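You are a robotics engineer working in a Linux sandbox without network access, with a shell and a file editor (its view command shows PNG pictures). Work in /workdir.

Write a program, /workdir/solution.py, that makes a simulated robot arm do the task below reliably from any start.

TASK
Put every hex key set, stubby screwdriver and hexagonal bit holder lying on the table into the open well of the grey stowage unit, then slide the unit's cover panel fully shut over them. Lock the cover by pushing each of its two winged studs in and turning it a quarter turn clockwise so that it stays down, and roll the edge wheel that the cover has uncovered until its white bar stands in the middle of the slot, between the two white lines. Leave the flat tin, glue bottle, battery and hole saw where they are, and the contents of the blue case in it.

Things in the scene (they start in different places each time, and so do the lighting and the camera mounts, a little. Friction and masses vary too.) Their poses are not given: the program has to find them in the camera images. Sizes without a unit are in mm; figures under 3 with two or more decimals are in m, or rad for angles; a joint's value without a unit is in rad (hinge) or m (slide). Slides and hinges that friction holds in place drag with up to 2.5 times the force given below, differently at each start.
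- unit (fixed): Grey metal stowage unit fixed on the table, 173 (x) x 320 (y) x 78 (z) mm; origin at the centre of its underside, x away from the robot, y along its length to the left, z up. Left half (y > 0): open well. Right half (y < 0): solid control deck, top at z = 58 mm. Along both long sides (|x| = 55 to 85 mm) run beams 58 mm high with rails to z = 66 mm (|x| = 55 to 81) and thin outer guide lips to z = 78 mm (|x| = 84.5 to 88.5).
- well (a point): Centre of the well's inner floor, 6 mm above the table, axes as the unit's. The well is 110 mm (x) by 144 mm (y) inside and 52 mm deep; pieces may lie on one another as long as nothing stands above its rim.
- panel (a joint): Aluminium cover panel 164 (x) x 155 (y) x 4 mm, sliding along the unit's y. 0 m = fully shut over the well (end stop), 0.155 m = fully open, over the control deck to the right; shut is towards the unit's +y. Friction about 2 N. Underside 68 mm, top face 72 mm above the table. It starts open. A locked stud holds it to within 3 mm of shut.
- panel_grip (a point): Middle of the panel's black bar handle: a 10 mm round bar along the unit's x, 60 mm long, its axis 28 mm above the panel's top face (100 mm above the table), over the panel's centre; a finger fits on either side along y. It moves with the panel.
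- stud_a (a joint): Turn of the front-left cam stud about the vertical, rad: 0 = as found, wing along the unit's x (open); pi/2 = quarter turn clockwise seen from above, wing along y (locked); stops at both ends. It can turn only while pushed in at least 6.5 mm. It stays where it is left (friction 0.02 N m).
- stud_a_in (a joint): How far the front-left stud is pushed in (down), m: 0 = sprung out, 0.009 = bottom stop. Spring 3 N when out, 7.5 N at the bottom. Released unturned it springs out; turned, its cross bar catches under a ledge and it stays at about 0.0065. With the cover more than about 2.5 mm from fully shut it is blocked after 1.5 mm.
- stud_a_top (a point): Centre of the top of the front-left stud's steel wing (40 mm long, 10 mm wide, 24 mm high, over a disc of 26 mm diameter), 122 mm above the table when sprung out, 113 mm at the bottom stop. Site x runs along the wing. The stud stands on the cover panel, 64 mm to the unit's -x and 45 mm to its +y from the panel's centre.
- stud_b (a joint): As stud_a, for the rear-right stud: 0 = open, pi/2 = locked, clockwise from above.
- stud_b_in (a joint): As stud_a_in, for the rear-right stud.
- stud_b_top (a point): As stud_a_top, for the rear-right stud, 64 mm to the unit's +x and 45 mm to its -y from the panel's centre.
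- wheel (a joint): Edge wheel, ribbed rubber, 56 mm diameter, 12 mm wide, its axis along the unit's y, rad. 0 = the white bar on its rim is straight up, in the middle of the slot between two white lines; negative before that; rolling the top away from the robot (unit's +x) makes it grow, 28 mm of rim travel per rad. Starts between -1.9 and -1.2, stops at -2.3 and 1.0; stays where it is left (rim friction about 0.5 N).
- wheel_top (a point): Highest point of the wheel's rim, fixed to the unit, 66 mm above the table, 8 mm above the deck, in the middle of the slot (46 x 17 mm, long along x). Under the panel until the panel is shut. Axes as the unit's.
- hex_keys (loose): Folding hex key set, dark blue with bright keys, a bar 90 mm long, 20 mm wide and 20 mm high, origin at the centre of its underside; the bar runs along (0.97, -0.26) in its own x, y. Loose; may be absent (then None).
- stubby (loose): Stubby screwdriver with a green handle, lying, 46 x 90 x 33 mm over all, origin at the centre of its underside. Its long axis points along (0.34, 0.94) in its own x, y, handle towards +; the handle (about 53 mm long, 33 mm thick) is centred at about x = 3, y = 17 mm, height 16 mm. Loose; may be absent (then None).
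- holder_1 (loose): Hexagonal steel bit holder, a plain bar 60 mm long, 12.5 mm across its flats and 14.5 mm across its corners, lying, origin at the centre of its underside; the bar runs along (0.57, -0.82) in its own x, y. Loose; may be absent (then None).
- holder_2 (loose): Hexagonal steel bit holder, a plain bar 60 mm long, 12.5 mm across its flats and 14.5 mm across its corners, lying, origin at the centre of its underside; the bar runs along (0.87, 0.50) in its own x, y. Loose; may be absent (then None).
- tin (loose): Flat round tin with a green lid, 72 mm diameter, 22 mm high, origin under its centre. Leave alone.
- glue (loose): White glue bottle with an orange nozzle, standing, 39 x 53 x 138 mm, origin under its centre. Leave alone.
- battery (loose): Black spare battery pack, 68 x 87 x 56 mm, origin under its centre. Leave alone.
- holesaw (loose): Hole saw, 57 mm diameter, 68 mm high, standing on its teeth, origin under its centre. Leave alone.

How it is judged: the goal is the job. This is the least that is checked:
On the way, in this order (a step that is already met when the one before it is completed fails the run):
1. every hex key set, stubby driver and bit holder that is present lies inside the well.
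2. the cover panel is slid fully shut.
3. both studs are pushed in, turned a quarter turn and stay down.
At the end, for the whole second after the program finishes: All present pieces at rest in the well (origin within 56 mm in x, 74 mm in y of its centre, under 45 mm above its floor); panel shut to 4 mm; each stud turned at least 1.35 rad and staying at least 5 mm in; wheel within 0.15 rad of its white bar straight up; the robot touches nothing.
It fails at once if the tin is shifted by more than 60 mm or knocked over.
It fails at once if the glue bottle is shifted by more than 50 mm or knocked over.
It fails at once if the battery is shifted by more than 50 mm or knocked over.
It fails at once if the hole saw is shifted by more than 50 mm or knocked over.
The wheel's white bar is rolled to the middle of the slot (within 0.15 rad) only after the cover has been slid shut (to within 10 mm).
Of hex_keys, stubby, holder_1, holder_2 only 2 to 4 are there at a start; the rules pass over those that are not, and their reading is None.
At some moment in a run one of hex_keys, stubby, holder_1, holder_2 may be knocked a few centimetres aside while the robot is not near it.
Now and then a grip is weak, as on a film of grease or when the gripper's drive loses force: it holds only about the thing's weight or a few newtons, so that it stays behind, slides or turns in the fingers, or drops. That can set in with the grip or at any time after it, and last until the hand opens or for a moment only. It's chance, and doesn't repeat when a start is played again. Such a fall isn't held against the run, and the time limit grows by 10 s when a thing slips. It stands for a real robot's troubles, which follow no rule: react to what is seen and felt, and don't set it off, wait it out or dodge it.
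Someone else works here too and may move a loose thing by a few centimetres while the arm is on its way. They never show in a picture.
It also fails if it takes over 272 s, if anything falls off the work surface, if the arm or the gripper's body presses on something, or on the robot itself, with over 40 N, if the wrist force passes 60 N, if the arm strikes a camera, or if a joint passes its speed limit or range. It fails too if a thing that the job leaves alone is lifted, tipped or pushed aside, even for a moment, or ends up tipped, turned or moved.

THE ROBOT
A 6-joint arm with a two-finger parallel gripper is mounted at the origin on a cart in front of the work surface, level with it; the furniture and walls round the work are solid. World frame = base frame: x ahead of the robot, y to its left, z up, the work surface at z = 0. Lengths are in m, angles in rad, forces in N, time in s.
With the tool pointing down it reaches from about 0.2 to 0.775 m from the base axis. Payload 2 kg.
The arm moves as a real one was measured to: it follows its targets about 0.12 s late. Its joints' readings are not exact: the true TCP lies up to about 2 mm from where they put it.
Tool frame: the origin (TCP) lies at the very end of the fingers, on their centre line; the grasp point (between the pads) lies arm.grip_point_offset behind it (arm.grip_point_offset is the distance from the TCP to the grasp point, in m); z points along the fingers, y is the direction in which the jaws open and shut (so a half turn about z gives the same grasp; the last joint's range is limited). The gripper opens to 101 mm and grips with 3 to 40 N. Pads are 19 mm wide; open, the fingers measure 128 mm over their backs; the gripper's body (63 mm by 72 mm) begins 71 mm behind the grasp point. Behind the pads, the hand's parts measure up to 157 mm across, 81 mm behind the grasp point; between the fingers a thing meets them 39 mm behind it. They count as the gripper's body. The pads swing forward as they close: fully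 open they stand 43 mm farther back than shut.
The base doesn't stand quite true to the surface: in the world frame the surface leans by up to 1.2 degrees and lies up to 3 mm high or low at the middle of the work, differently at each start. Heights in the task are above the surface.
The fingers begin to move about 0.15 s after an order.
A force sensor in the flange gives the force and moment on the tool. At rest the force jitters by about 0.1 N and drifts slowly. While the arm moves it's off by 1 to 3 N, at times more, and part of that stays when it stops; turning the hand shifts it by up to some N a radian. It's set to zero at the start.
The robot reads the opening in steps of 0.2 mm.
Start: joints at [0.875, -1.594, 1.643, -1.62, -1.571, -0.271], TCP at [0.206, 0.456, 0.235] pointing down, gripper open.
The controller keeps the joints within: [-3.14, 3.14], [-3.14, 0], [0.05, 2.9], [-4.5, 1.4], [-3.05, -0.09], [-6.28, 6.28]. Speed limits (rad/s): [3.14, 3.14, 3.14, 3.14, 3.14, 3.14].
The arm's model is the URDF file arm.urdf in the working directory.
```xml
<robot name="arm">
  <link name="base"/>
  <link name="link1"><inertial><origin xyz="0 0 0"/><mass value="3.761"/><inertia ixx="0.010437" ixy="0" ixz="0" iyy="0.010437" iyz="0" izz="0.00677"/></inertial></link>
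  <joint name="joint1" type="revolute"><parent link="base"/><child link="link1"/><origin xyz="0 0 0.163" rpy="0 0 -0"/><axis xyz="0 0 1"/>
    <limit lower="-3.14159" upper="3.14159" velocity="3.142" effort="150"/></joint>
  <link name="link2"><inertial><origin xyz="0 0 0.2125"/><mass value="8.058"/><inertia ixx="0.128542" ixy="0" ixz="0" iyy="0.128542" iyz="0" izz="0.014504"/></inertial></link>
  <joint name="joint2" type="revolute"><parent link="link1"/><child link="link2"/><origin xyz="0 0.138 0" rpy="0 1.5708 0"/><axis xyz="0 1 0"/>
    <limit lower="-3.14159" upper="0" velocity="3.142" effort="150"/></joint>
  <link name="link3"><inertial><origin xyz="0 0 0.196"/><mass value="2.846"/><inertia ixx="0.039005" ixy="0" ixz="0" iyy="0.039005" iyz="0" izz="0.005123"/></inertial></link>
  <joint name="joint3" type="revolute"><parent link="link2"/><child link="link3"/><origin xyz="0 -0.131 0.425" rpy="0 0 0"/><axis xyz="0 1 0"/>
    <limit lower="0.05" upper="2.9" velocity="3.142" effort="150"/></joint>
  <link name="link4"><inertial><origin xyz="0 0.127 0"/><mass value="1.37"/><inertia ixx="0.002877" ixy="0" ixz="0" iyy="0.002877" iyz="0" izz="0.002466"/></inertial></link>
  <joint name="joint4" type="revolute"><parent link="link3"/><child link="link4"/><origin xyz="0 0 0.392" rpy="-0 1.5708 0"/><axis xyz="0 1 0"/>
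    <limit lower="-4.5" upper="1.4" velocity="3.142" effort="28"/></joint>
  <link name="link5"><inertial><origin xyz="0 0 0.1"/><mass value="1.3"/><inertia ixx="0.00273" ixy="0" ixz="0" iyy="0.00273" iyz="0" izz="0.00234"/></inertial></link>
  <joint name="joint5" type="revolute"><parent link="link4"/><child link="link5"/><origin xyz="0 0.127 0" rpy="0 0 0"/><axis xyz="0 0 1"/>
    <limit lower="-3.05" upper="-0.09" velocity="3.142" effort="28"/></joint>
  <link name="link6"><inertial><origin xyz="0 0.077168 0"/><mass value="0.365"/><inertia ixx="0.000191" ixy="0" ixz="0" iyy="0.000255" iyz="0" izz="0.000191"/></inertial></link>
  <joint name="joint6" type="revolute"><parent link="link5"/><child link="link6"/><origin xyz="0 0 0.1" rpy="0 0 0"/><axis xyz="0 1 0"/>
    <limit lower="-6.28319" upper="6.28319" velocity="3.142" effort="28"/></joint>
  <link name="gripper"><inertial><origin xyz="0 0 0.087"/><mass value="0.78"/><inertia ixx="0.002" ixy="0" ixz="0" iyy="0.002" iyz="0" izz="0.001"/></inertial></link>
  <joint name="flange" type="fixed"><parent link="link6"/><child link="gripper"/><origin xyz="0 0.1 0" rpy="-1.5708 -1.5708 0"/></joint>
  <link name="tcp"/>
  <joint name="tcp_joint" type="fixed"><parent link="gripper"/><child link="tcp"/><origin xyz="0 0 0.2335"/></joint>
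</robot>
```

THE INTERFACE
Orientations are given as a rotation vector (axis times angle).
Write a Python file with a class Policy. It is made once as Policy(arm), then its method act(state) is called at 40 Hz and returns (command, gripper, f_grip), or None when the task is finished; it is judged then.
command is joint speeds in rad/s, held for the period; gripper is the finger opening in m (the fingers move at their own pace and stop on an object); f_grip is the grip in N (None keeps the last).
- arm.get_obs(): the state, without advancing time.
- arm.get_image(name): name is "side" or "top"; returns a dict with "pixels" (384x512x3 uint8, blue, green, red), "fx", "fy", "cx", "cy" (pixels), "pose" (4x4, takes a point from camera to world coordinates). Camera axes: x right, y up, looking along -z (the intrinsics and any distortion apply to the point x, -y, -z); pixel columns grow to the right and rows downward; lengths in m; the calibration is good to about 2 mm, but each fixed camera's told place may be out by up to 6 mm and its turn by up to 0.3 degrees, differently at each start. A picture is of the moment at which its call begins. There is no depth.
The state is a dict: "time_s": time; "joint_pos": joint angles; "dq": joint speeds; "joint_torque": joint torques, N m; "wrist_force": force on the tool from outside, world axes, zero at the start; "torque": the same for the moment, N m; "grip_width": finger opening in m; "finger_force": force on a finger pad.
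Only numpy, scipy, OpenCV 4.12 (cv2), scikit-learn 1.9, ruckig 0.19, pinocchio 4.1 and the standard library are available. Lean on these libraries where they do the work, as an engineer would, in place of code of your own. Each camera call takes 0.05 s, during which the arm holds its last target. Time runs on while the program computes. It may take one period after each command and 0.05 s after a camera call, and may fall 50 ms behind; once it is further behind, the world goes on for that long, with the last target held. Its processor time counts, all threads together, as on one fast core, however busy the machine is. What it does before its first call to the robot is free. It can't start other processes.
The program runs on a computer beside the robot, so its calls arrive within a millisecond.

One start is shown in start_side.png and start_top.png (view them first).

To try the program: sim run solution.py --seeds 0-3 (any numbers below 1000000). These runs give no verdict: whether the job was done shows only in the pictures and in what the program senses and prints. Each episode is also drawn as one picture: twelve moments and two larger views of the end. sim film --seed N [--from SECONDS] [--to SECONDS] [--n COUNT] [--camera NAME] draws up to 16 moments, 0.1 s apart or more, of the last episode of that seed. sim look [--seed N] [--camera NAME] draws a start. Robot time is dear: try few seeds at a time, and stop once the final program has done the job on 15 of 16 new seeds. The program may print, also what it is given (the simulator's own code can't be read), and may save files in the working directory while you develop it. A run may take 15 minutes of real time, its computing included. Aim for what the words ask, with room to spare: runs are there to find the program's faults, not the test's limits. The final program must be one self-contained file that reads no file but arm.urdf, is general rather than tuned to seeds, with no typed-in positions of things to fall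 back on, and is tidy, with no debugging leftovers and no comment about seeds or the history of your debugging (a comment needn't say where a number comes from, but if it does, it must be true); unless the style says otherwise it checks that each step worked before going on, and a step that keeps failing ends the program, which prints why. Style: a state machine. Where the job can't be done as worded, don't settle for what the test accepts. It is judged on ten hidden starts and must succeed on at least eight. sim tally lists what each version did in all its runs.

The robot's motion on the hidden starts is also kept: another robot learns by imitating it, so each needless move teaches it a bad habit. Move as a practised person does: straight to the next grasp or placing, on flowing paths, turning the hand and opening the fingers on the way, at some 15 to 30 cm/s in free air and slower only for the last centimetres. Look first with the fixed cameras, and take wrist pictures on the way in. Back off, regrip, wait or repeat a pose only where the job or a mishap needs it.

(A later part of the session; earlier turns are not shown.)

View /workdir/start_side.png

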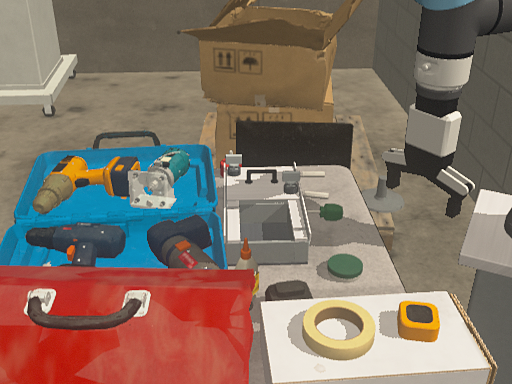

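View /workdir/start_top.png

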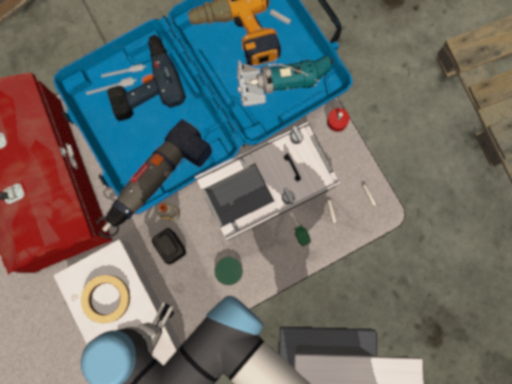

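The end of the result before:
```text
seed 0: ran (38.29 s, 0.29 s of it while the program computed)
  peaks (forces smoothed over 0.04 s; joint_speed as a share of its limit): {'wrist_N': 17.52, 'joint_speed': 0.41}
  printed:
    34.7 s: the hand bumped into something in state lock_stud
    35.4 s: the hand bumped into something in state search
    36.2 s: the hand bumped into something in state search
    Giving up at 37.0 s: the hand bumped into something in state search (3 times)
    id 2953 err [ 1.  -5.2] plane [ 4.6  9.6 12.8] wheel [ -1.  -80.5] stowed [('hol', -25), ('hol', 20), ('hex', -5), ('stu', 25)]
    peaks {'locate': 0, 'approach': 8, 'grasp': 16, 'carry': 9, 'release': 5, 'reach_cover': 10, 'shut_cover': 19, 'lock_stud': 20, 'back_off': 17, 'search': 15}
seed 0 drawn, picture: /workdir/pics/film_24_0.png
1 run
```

View /workdir/pics/film_24_0.png

```bash
cd /workdir; cat > lg.py <<'E'
import pickle,sys,numpy as np
np.set_printoptions(precision=1,suppress=True,linewidth=170,floatmode='fixed')
d=pickle.load(open(f'data/run{sys.argv[1]}.pkl','rb')); a,b,k=float(sys.argv[2]),float(sys.argv[3]),int(sys.argv[4])
print(' '.join(d['ev']))
S=np.array([1e3,1e3,1e3,57.3])
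for l in [l for l in d['log'] if a<=l[1]<=b][::k]:
    print(l[0][:5],f'{l[1]:.2f}',l[2]*S,l[3]*S,l[4],f'w{l[5]*1e3:.1f} f{l[6]:.1f} mz{l[8][2]:.2f}')
E
python3 lg.py 0 0 5 4;  python3 lg.py 0 26 37 5 | tail -n +2
```

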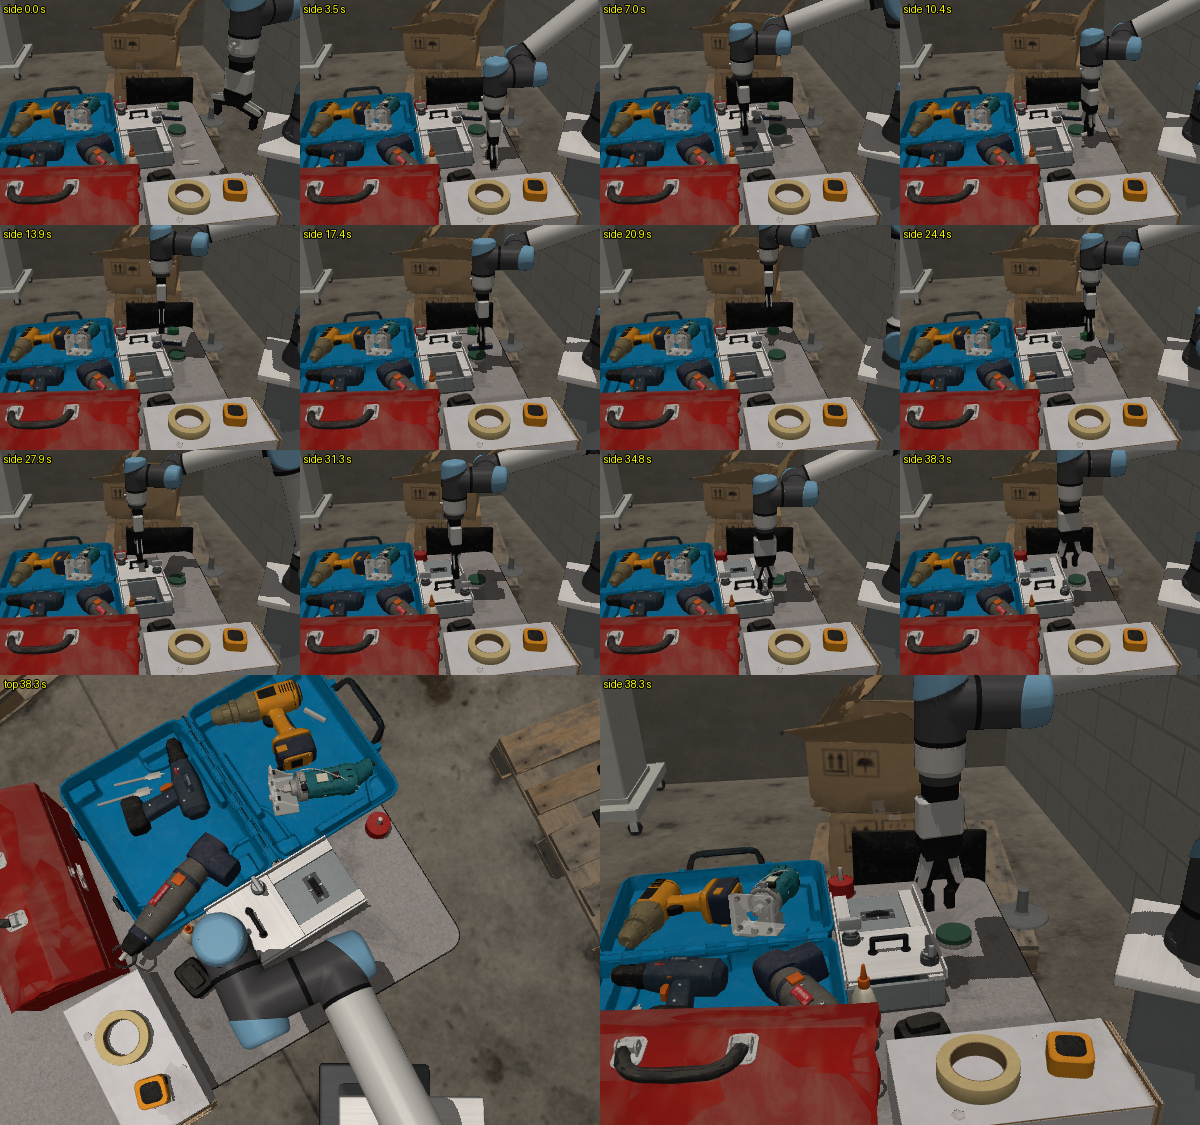

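```text
locate@0.0 approach@0.5 grasp@1.9 carry@3.8 release@6.1 approach@6.3 grasp@8.1 carry@9.9 release@12.1 approach@12.3 grasp@14.9 carry@15.9 release@18.6 approach@18.8 grasp@21.7 carry@22.7 release@26.0 reach_cover@26.2 shut_cover@28.5 lock_stud@30.5 lock_stud@34.7 back_off@34.7 search@35.3 back_off@35.4 search@36.0 back_off@36.2 search@36.7 back_off@37.0
locat 0.00 [-210.9  338.6  235.0   33.3] [-210.9  338.6  235.0   33.3] [0.0 0.0 0.0] w100.8 f0.0 mz0.00
appro 0.59 [-210.6  337.8  234.2   33.2] [-210.9  338.6  235.0   33.3] [-0.1  0.4 -0.2] w100.8 f0.0 mz0.00
appro 0.69 [-208.8  332.5  229.3   32.1] [-210.6  338.0  234.4   33.2] [-0.6  1.1  0.4] w99.6 f0.0 mz-0.00
appro 0.79 [-204.8  321.0  218.6   29.6] [-209.2  334.0  230.7   32.3] [-0.3  1.6  0.1] w92.6 f0.0 mz-0.00
appro 0.89 [-199.2  304.6  203.4   26.2] [-205.8  324.5  221.9   30.3] [-0.8  0.2 -0.6] w81.8 f0.0 mz0.00
appro 0.99 [-193.1  287.1  187.1   22.5] [-200.7  309.9  208.3   27.3] [ 0.7  0.5 -0.3] w68.2 f0.0 mz-0.01
appro 1.09 [-187.1  269.6  170.8   18.9] [-194.8  293.0  192.5   23.7] [ 0.7 -0.3  0.2] w51.8 f0.0 mz-0.01
appro 1.19 [-181.0  252.1  154.5   15.2] [-188.8  275.6  176.3   20.1] [ 1.3 -1.4 -0.1] w44.0 f0.0 mz-0.01
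appro 1.29 [-175.0  234.6  138.2   11.5] [-182.8  258.1  160.0   16.4] [-0.2 -1.4 -0.0] w44.0 f0.0 mz-0.01
appro 1.39 [-168.9  217.1  122.0    7.8] [-176.7  240.5  143.7   12.7] [ 2.1 -0.9 -0.4] w44.0 f0.0 mz-0.01
appro 1.49 [-162.9  199.6  105.7    4.1] [-170.7  223.0  127.4    9.1] [ 2.8 -2.1  0.3] w44.0 f0.0 mz-0.02
appro 1.59 [-157.0  182.6   89.9    0.6] [-164.6  205.5  111.2    5.4] [ 2.3 -1.7  0.8] w44.0 f0.0 mz-0.02
appro 1.69 [-152.5  169.6   75.8   -2.2] [-158.8  188.4   95.2    1.8] [ 2.0 -4.2 -0.9] w44.0 f0.0 mz-0.02
appro 1.84 [-150.2  162.7   63.1   -3.6] [-153.0  170.3   75.7   -2.0] [ 2.3 -4.3 -0.3] w44.0 f0.0 mz-0.03
grasp 1.94 [-149.7  161.2   55.9   -3.9] [-150.8  164.7   66.6   -3.2] [ 3.6 -5.1 -0.3] w44.0 f0.0 mz-0.03
grasp 2.04 [-149.6  161.2   51.3   -3.9] [-150.0  161.9   58.4   -3.7] [ 3.0 -4.7 -0.7] w44.0 f0.0 mz-0.04
grasp 2.14 [-149.6  161.2   40.4   -3.9] [-149.6  161.3   52.9   -3.9] [ 2.6 -3.7  0.6] w44.0 f0.0 mz-0.04
grasp 2.24 [-149.6  161.2   25.9   -3.9] [-149.4  161.2   43.8   -3.9] [ 2.3 -4.9  1.0] w44.0 f0.0 mz-0.04
grasp 2.34 [-149.6  161.2   12.5   -3.9] [-149.4  161.2   30.6   -3.9] [ 3.3 -4.1  0.0] w44.0 f0.0 mz-0.04
grasp 2.44 [-149.6  161.2    5.2   -3.9] [-149.6  161.2   17.1   -3.9] [ 2.9 -3.7 -1.2] w44.0 f0.0 mz-0.04
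grasp 2.54 [-149.6  161.2    3.7   -3.9] [-149.9  161.2    8.0   -3.9] [ 1.5 -4.0 -0.5] w44.0 f0.0 mz-0.03
grasp 2.64 [-149.6  161.2    2.8   -3.9] [-149.8  161.2    4.5   -3.9] [ 2.7 -4.5 -0.4] w44.0 f0.0 mz-0.04
grasp 2.74 [-149.6  161.2    1.9   -3.9] [-149.7  161.2    3.2   -3.9] [ 2.6 -4.4 -0.5] w44.0 f0.0 mz-0.04
grasp 2.84 [-149.6  161.2    1.0   -3.9] [-149.7  161.2    2.2   -3.9] [ 2.5 -4.6  0.0] w44.0 f0.0 mz-0.04
grasp 2.94 [-149.6  161.2    0.1   -3.9] [-149.7  161.2    1.3   -3.9] [ 3.1 -4.6  0.1] w44.0 f0.0 mz-0.04
grasp 3.04 [-149.6  161.2   -0.8   -3.9] [-149.6  161.2    0.4   -3.9] [ 2.6 -4.3  0.2] w44.0 f0.0 mz-0.04
grasp 3.14 [-149.6  161.2   -1.7   -3.9] [-149.6  161.2   -0.5   -3.9] [ 2.7 -4.7 -0.0] w44.0 f0.0 mz-0.04
grasp 3.24 [-149.6  161.2   -0.5   -3.9] [-149.6  161.2   -1.2   -3.9] [-3.8 -5.4 14.5] w44.0 f7.3 mz0.14
grasp 3.34 [-149.6  161.2    2.3   -3.9] [-149.7  161.2   -0.8   -3.9] [ 2.4 -4.7 -0.3] w44.0 f0.0 mz-0.03
grasp 3.44 [-149.6  161.2    5.9   -3.9] [-149.7  161.2    1.4   -3.9] [ 2.3 -4.3 -0.1] w44.0 f0.0 mz-0.03
grasp 3.54 [-149.6  161.2    6.3   -3.9] [-149.6  161.2    4.7   -3.9] [ 2.6 -4.4 -0.9] w35.8 f0.0 mz-0.04
grasp 3.64 [-149.6  161.2    6.3   -3.9] [-149.6  161.2    6.1   -3.9] [ 2.2 -4.5 -0.9] w23.2 f0.0 mz-0.03
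grasp 3.74 [-149.6  161.2    6.3   -3.9] [-149.5  161.2    6.4   -3.9] [ 1.5 -4.3  2.4] w13.0 f11.9 mz-0.03
carry 3.84 [-149.6  161.2    6.8   -3.9] [-149.5  161.2    6.5   -3.9] [ 2.5 -4.4  0.5] w13.0 f11.8 mz-0.03
carry 3.94 [-149.6  161.2   12.4   -3.9] [-149.7  161.2    6.8   -3.9] [ 2.4 -3.9 -1.8] w13.8 f2.9 mz-0.04
carry 4.04 [-149.6  161.2   26.7   -3.9] [-149.9  161.2   10.8   -3.9] [ 2.6 -4.3 -1.1] w12.4 f16.5 mz-0.04
carry 4.14 [-149.6  161.2   48.9   -3.9] [-150.0  161.2   22.3   -3.9] [ 1.6 -5.6 -2.3] w12.4 f16.5 mz-0.04
carry 4.24 [-149.6  161.2   73.5   -3.9] [-149.7  161.2   41.7   -3.9] [ 2.3 -5.2 -0.3] w12.4 f16.5 mz-0.03
carry 4.34 [-149.5  161.1   94.1   -3.9] [-149.4  161.2   65.2   -3.9] [ 1.6 -4.6 -1.4] w12.4 f16.5 mz-0.03
carry 4.44 [-146.5  159.0  106.1   -3.8] [-149.1  161.1   86.8   -3.9] [ 2.2 -4.7  0.1] w12.4 f16.5 mz-0.04
carry 4.54 [-136.8  152.0  109.9   -3.6] [-146.8  159.5  101.6   -3.8] [ 2.7 -3.4 -0.2] w12.4 f16.5 mz-0.04
carry 4.64 [-120.1  140.2  110.0   -3.1] [-139.2  154.1  108.3   -3.6] [ 2.2 -4.2 -0.2] w12.4 f16.5 mz-0.03
carry 4.74 [-100.1  126.0  110.0   -2.6] [-125.1  144.0  109.9   -3.2] [ 1.4 -4.8  0.2] w12.4 f16.5 mz-0.03
carry 4.84 [-79.9 111.7 110.0  -2.1] [-106.5  130.8  110.2   -2.8] [ 1.7 -4.2 -0.3] w12.4 f16.5 mz-0.03
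carry 4.94 [-59.7  97.3 110.0  -1.6] [-86.5 116.7 110.2  -2.3] [ 3.2 -4.4  0.7] w12.4 f16.5 mz-0.03
relea 26.02 [-18.0 105.0  28.7   0.0] [-18.2 105.0  34.2  -0.0] [ 1.9 -3.7 -0.6] w32.2 f12.3 mz-0.03
reach 26.19 [-18.0 105.0  28.7   0.0] [-18.1 105.0  28.8  -0.0] [ 2.0 -3.7 -0.2] w37.2 f0.0 mz-0.03
reach 26.32 [-18.0 105.0  32.6   0.0] [-18.1 105.0  28.8  -0.0] [ 2.0 -4.0 -0.4] w41.0 f0.0 mz-0.04
reach 26.44 [-18.0 105.0  49.2   0.0] [-18.3 105.0  33.1  -0.0] [ 2.2 -4.6 -1.2] w41.0 f0.0 mz-0.03
reach 26.57 [-18.0 105.0  77.3   0.0] [-18.3 105.0  48.9  -0.0] [ 2.2 -4.7 -1.5] w41.0 f0.0 mz-0.03
reach 26.69 [-18.0 105.0 105.5   0.0] [-17.9 105.0  75.5  -0.0] [ 2.8 -2.6 -0.5] w41.0 f0.0 mz-0.03
reach 26.82 [-17.8 102.9 122.1   0.0] [-17.6 104.8 102.8  -0.0] [ 0.6 -3.1  0.5] w41.0 f0.0 mz-0.03
reach 26.94 [-16.5  89.8 126.0   0.0] [-17.3 102.2 120.0   0.0] [ 2.4 -2.4  0.9] w42.0 f0.0 mz-0.03
reach 27.07 [-13.9  64.1 126.0   0.0] [-16.2  89.6 125.4   0.0] [ 3.1 -3.2  0.1] w42.0 f0.0 mz-0.03
reach 27.19 [-10.8  33.7 126.0   0.0] [-13.8  65.4 126.0   0.0] [ 1.2 -2.5  1.7] w42.0 f0.0 mz-0.03
reach 27.32 [ -7.8   3.3 126.0   0.0] [-10.8  35.8 126.0   0.0] [ 3.8 -3.1 -0.9] w42.0 f0.0 mz-0.04
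reach 27.44 [ -4.7 -27.2 126.0   0.0] [ -7.8   5.5 126.0   0.0] [ 2.0 -3.7 -0.0] w42.0 f0.0 mz-0.03
reach 27.57 [ -2.0 -54.6 125.9   0.0] [ -4.7 -24.9 126.0  -0.0] [ 2.7 -3.2 -0.1] w42.0 f0.0 mz-0.03
reach 27.69 [ -0.4 -70.4 120.2   0.0] [ -2.1 -51.9 125.6  -0.0] [ 2.3 -4.5 -0.6] w42.0 f0.0 mz-0.03
reach 27.82 [ -0.0 -74.0 104.9   0.0] [ -0.4 -68.4 119.8  -0.0] [ 3.2 -4.3  1.0] w42.0 f0.0 mz-0.03
reach 27.94 [  0.0 -74.1  90.9  -0.0] [  0.0 -73.5 105.8  -0.0] [ 1.3 -4.7  0.3] w42.0 f0.0 mz-0.03
reach 28.07 [  0.0 -74.1  87.2  -0.0] [ -0.2 -74.0  92.5  -0.0] [ 2.6 -4.1 -0.0] w42.0 f0.0 mz-0.04
reach 28.19 [  0.0 -74.1  87.2  -0.0] [ -0.1 -74.0  87.8  -0.0] [ 2.0 -3.8 -0.2] w37.0 f0.0 mz-0.03
reach 28.32 [  0.0 -74.1  87.2  -0.0] [ -0.0 -74.1  87.2  -0.0] [ 2.3 -3.4 -0.2] w21.2 f0.0 mz-0.03
reach 28.44 [  0.0 -74.1  87.2  -0.0] [  0.1 -74.4  87.5  -0.0] [ 1.0 -5.6  3.3] w9.2 f13.2 mz-0.03
shut_ 28.57 [  0.0 -71.8  87.3  -0.0] [  0.1 -74.3  87.5  -0.0] [ 1.3 -6.1  3.2] w9.2 f13.2 mz-0.03
shut_ 28.69 [  0.1 -58.6  87.5  -0.0] [  0.1 -71.8  87.6  -0.0] [ 1.7 -8.2  2.4] w9.2 f13.1 mz-0.03
shut_ 28.82 [  0.1 -39.0  87.8  -0.0] [  0.0 -59.6  87.6  -0.1] [-0.4 -9.4  0.8] w9.2 f13.0 mz-0.02
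shut_ 28.94 [  0.1 -19.1  88.0  -0.0] [ -0.1 -40.9  87.8  -0.0] [ 0.7 -7.6  2.0] w9.2 f13.0 mz-0.03
shut_ 29.07 [ 0.1  0.8 88.3 -0.0] [ -0.1 -21.1  88.0  -0.0] [-0.2 -8.7  1.8] w9.2 f13.0 mz-0.03
shut_ 29.19 [ 0.1 20.6 88.5 -0.0] [-0.1 -1.2 88.3 -0.0] [-1.7 -8.9  1.6] w9.2 f13.0 mz-0.03
shut_ 29.32 [ 0.0 40.5 88.8 -0.0] [-0.2 18.6 88.5 -0.0] [-2.2 -8.0  2.1] w9.2 f13.0 mz-0.03
shut_ 29.44 [ 0.0 58.9 89.0 -0.0] [-0.3 38.5 88.7 -0.0] [-1.2 -7.6  1.3] w9.2 f12.9 mz-0.03
shut_ 29.57 [-0.0 68.2 89.1 -0.0] [-0.3 56.4 88.9 -0.0] [-1.4 -6.6 -0.1] w9.2 f12.8 mz-0.03
shut_ 29.69 [-0.0 71.1 89.1 -0.0] [-0.4 66.4 89.0  0.0] [-0.8 -6.7 -0.9] w9.2 f12.8 mz-0.03
shut_ 29.82 [-0.1 73.6 89.1 -0.0] [-0.4 70.4 89.0 -0.0] [-0.6 -6.0  0.7] w9.2 f12.9 mz-0.02
shut_ 29.94 [-0.1 76.1 89.1 -0.0] [-0.4 73.0 89.0 -0.0] [-0.7 -6.8  0.4] w9.2 f12.9 mz-0.02
shut_ 30.07 [-0.1 78.6 89.2 -0.0] [-0.4 75.5 89.0 -0.0] [-1.0 -7.5  0.8] w9.2 f12.9 mz-0.02
shut_ 30.19 [-0.1 81.1 89.2 -0.0] [-0.4 78.0 89.1 -0.0] [ -0.9 -11.3   0.5] w9.2 f13.0 mz-0.02
shut_ 30.32 [-0.1 78.7 89.2 -0.0] [-0.4 78.0 89.1 -0.1] [ -0.5 -15.6  -0.5] w9.2 f12.9 mz-0.01
shut_ 30.44 [-0.1 78.7 89.2 -0.0] [-0.3 78.4 89.1 -0.0] [ 2.8 -4.4  0.2] w14.2 f0.0 mz-0.03
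lock_ 30.57 [-0.1 78.7 90.3 -0.0] [-0.1 78.7 89.2 -0.0] [ 2.4 -4.3  0.1] w24.0 f0.0 mz-0.04
lock_ 30.69 [ -0.1  78.7 100.6  -0.0] [-0.3 78.7 90.7 -0.0] [ 2.2 -3.7 -0.4] w24.0 f0.0 mz-0.03
lock_ 30.82 [ -0.2  78.7 119.4  -0.0] [ -0.3  78.7 100.6  -0.0] [ 2.2 -4.1 -0.5] w24.0 f0.0 mz-0.03
lock_ 30.94 [ -3.1  80.8 134.3  -0.0] [ -0.2  78.8 118.0  -0.0] [ 1.7 -4.5  1.6] w24.0 f0.0 mz-0.03
lock_ 31.07 [-15.9  89.7 138.0  -0.0] [ -3.5  81.1 132.4  -0.0] [ 2.6 -4.3  0.9] w17.0 f0.0 mz-0.04
lock_ 31.19 [-36.3 103.9 138.0  -0.0] [-15.7  89.5 137.3  -0.0] [ 3.1 -4.1  0.5] w17.0 f0.0 mz-0.03
lock_ 31.32 [-54.6 116.7 136.9  -0.0] [-34.9 103.0 137.9  -0.0] [ 3.2 -4.4 -0.4] w17.0 f0.0 mz-0.04
lock_ 31.44 [-63.1 122.6 126.9  -0.0] [-52.4 115.3 136.5   0.0] [ 1.3 -3.7  1.7] w17.0 f0.0 mz-0.03
lock_ 31.57 [-64.0 123.2 111.9   0.0] [-61.4 121.7 127.3   0.0] [ 1.9 -3.7  1.2] w17.0 f0.0 mz-0.03
lock_ 31.69 [-64.0 123.2 104.1   0.0] [-63.7 123.0 113.4   0.0] [ 2.3 -2.6 -0.3] w17.0 f0.0 mz-0.04
lock_ 31.87 [-64.0 123.2 102.1   0.0] [-64.1 123.2 104.4  -0.0] [ 2.6 -3.7  0.1] w17.0 f0.0 mz-0.03
lock_ 31.99 [-64.0 123.2 100.1   0.0] [-63.9 123.2 102.4   0.0] [ 1.9 -3.8  3.4] w17.0 f1.6 mz-0.04
lock_ 32.12 [-64.0 123.2  98.1   0.0] [-63.8 123.2 100.5   0.0] [ 1.6 -3.1  4.7] w17.0 f2.1 mz-0.03
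lock_ 32.24 [-64.0 123.2  96.1   0.0] [-63.8 123.2  98.6   0.0] [ 1.3 -3.0  4.9] w17.0 f2.6 mz-0.04
lock_ 32.37 [-64.0 123.2  94.1   0.0] [-63.8 123.3  96.6   0.0] [ 0.6 -2.7  6.7] w17.0 f3.0 mz-0.03
lock_ 32.49 [-64.0 123.2  92.1   0.0] [-63.8 123.3  94.7   0.0] [ 1.0 -2.4  7.4] w17.0 f3.5 mz-0.03
lock_ 32.62 [-64.0 123.2  95.5   0.0] [-63.7 123.3  94.6   0.0] [-0.6 -3.8  7.2] w17.0 f3.5 mz-0.02
lock_ 32.74 [-64.0 123.2  95.5   0.0] [-63.7 122.9  95.9  -0.0] [ 0.8 -8.4  7.1] w9.4 f15.7 mz-0.06
lock_ 32.87 [-64.0 122.9  95.5  -0.4] [-63.7 122.7  96.1  -0.0] [ 1.2 -6.2  7.2] w9.4 f16.3 mz-0.05
lock_ 32.99 [-63.9 122.5  95.5  -4.5] [-63.7 122.6  96.1  -0.7] [ 0.6 -5.2  6.8] w9.4 f16.0 mz0.01
lock_ 33.12 [-63.8 122.3  95.5 -12.9] [-63.7 122.5  96.1  -4.7] [ 1.9 -3.5  6.9] w9.4 f15.7 mz0.00
lock_ 33.24 [-63.7 122.0  95.5 -22.3] [-63.6 122.6  96.0 -12.6] [ 2.1 -3.5  6.0] w9.4 f15.6 mz-0.00
lock_ 33.37 [-63.6 121.8  95.5 -31.8] [-63.6 122.5  96.0 -21.7] [-0.4 -4.9  7.5] w9.4 f15.7 mz-0.01
lock_ 33.49 [-63.6 121.5  95.5 -41.2] [-63.5 122.2  96.0 -31.1] [ 0.8 -4.2  7.0] w9.4 f15.8 mz-0.03
lock_ 33.62 [-63.6 121.1  95.5 -50.6] [-63.4 122.0  96.0 -40.5] [ 1.4 -6.1  6.3] w9.4 f15.9 mz-0.03
lock_ 33.74 [-63.6 120.7  95.5 -60.0] [-63.3 121.6  96.1 -49.9] [-0.0 -8.4  5.7] w9.4 f15.8 mz-0.05
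lock_ 33.87 [-63.5 120.1  95.5 -69.4] [-63.2 121.1  96.1 -59.3] [ 0.0 -9.1  7.4] w9.4 f15.8 mz-0.06
lock_ 33.99 [-63.6 119.5  95.5 -78.8] [-63.1 120.5  96.1 -68.7] [ -0.7 -10.5   7.2] w9.4 f15.9 mz-0.07
lock_ 34.12 [-63.6 119.0  95.5 -87.2] [-63.0 120.3  96.2 -78.1] [-0.5 -6.7  6.4] w9.4 f16.4 mz-0.08
lock_ 34.24 [-63.7 118.6  95.5 -91.3] [-63.0 120.1  96.2 -86.2] [-0.5 -5.4  5.7] w9.4 f17.0 mz-0.10
lock_ 34.37 [-63.7 118.3  95.5 -91.7] [-62.9 120.0  96.2 -90.5] [-0.5 -5.0  6.1] w9.4 f17.8 mz0.04
lock_ 34.49 [-63.8 118.1  95.5 -91.7] [-63.0 119.9  96.2 -91.5] [-0.4 -2.9  6.2] w9.4 f20.5 mz0.26
lock_ 34.62 [-63.8 118.1  95.5 -91.7] [-63.0 119.8  96.2 -91.6] [-0.5 -2.1  6.1] w9.4 f21.1 mz0.28
back_ 34.74 [-63.6 118.7  96.0 -91.7] [-63.6 118.7  96.0 -91.7] [ -6.7 -12.5   6.4] w17.6 f2.8 mz-0.12
back_ 34.87 [-63.6 118.7  99.7 -91.7] [-63.8 118.6  96.2 -91.7] [ -7.8 -13.6   5.3] w21.8 f2.7 mz-0.13
back_ 34.99 [-63.6 118.7 112.4 -91.7] [-63.8 118.7 100.2 -91.7] [ -3.9 -13.8  -1.8] w22.0 f0.0 mz-0.14
back_ 35.12 [-63.6 118.7 123.8 -91.7] [-63.6 118.7 111.6 -91.7] [ -3.7 -14.8  -0.3] w22.0 f0.0 mz-0.14
back_ 35.24 [-63.6 118.7 126.0 -91.7] [-63.4 118.7 122.3 -91.7] [ -4.0 -14.2   1.2] w22.0 f0.0 mz-0.14
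searc 35.37 [-64.8 120.5 128.6 -91.0] [-63.5 118.8 125.7 -91.7] [ -3.4 -13.9   0.3] w22.0 f0.0 mz-0.14
back_ 35.49 [-64.2 119.5 127.4 -91.4] [-65.0 120.7 128.7 -90.9] [ -5.1 -12.9   1.6] w22.0 f0.0 mz-0.13
back_ 35.62 [-64.2 119.5 135.0 -91.4] [-64.5 119.8 128.3 -91.2] [ -3.9 -13.8  -0.7] w22.0 f0.0 mz-0.13
back_ 35.74 [-64.2 119.5 148.8 -91.4] [-64.4 119.5 135.1 -91.3] [ -4.1 -13.5  -1.5] w22.0 f0.0 mz-0.14
back_ 35.87 [-64.2 119.5 156.5 -91.4] [-64.1 119.4 147.6 -91.4] [ -3.3 -13.2   0.1] w22.0 f0.0 mz-0.13
searc 35.99 [-64.2 119.6 157.0 -91.3] [-64.0 119.4 155.3 -91.4] [ -3.8 -14.0   0.7] w22.0 f0.0 mz-0.13
searc 36.12 [-67.3 124.2 158.6 -89.4] [-64.4 119.8 156.9 -91.2] [ -3.7 -14.2   0.2] w22.0 f0.0 mz-0.14
back_ 36.24 [-66.6 123.0 158.2 -89.8] [-67.7 124.6 158.6 -89.1] [ -4.2 -14.4  -1.0] w22.0 f0.0 mz-0.14
back_ 36.37 [-66.6 123.0 163.8 -89.8] [-67.4 124.3 159.0 -89.4] [ -4.0 -14.2  -0.7] w22.0 f0.0 mz-0.14
back_ 36.49 [-66.6 123.0 177.3 -89.8] [-66.9 123.1 164.1 -89.8] [ -3.9 -14.1  -1.0] w22.0 f0.0 mz-0.13
back_ 36.62 [-66.6 123.0 187.0 -89.8] [-66.6 123.0 176.3 -89.8] [ -3.3 -12.8   0.1] w22.0 f0.0 mz-0.13
searc 36.74 [-66.6 123.0 188.1 -89.8] [-66.4 123.0 185.6 -89.8] [ -3.6 -13.3  -0.1] w22.0 f0.0 mz-0.14
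searc 36.87 [-68.7 126.1 188.8 -88.5] [-66.7 123.2 187.9 -89.7] [ -3.6 -14.0   0.0] w22.0 f0.0 mz-0.14
back_ 36.99 [-69.1 126.7 188.8 -88.2] [-69.1 126.7 188.8 -88.2] [ -2.0 -15.1   0.1] w22.0 f0.0 mz-0.14
```

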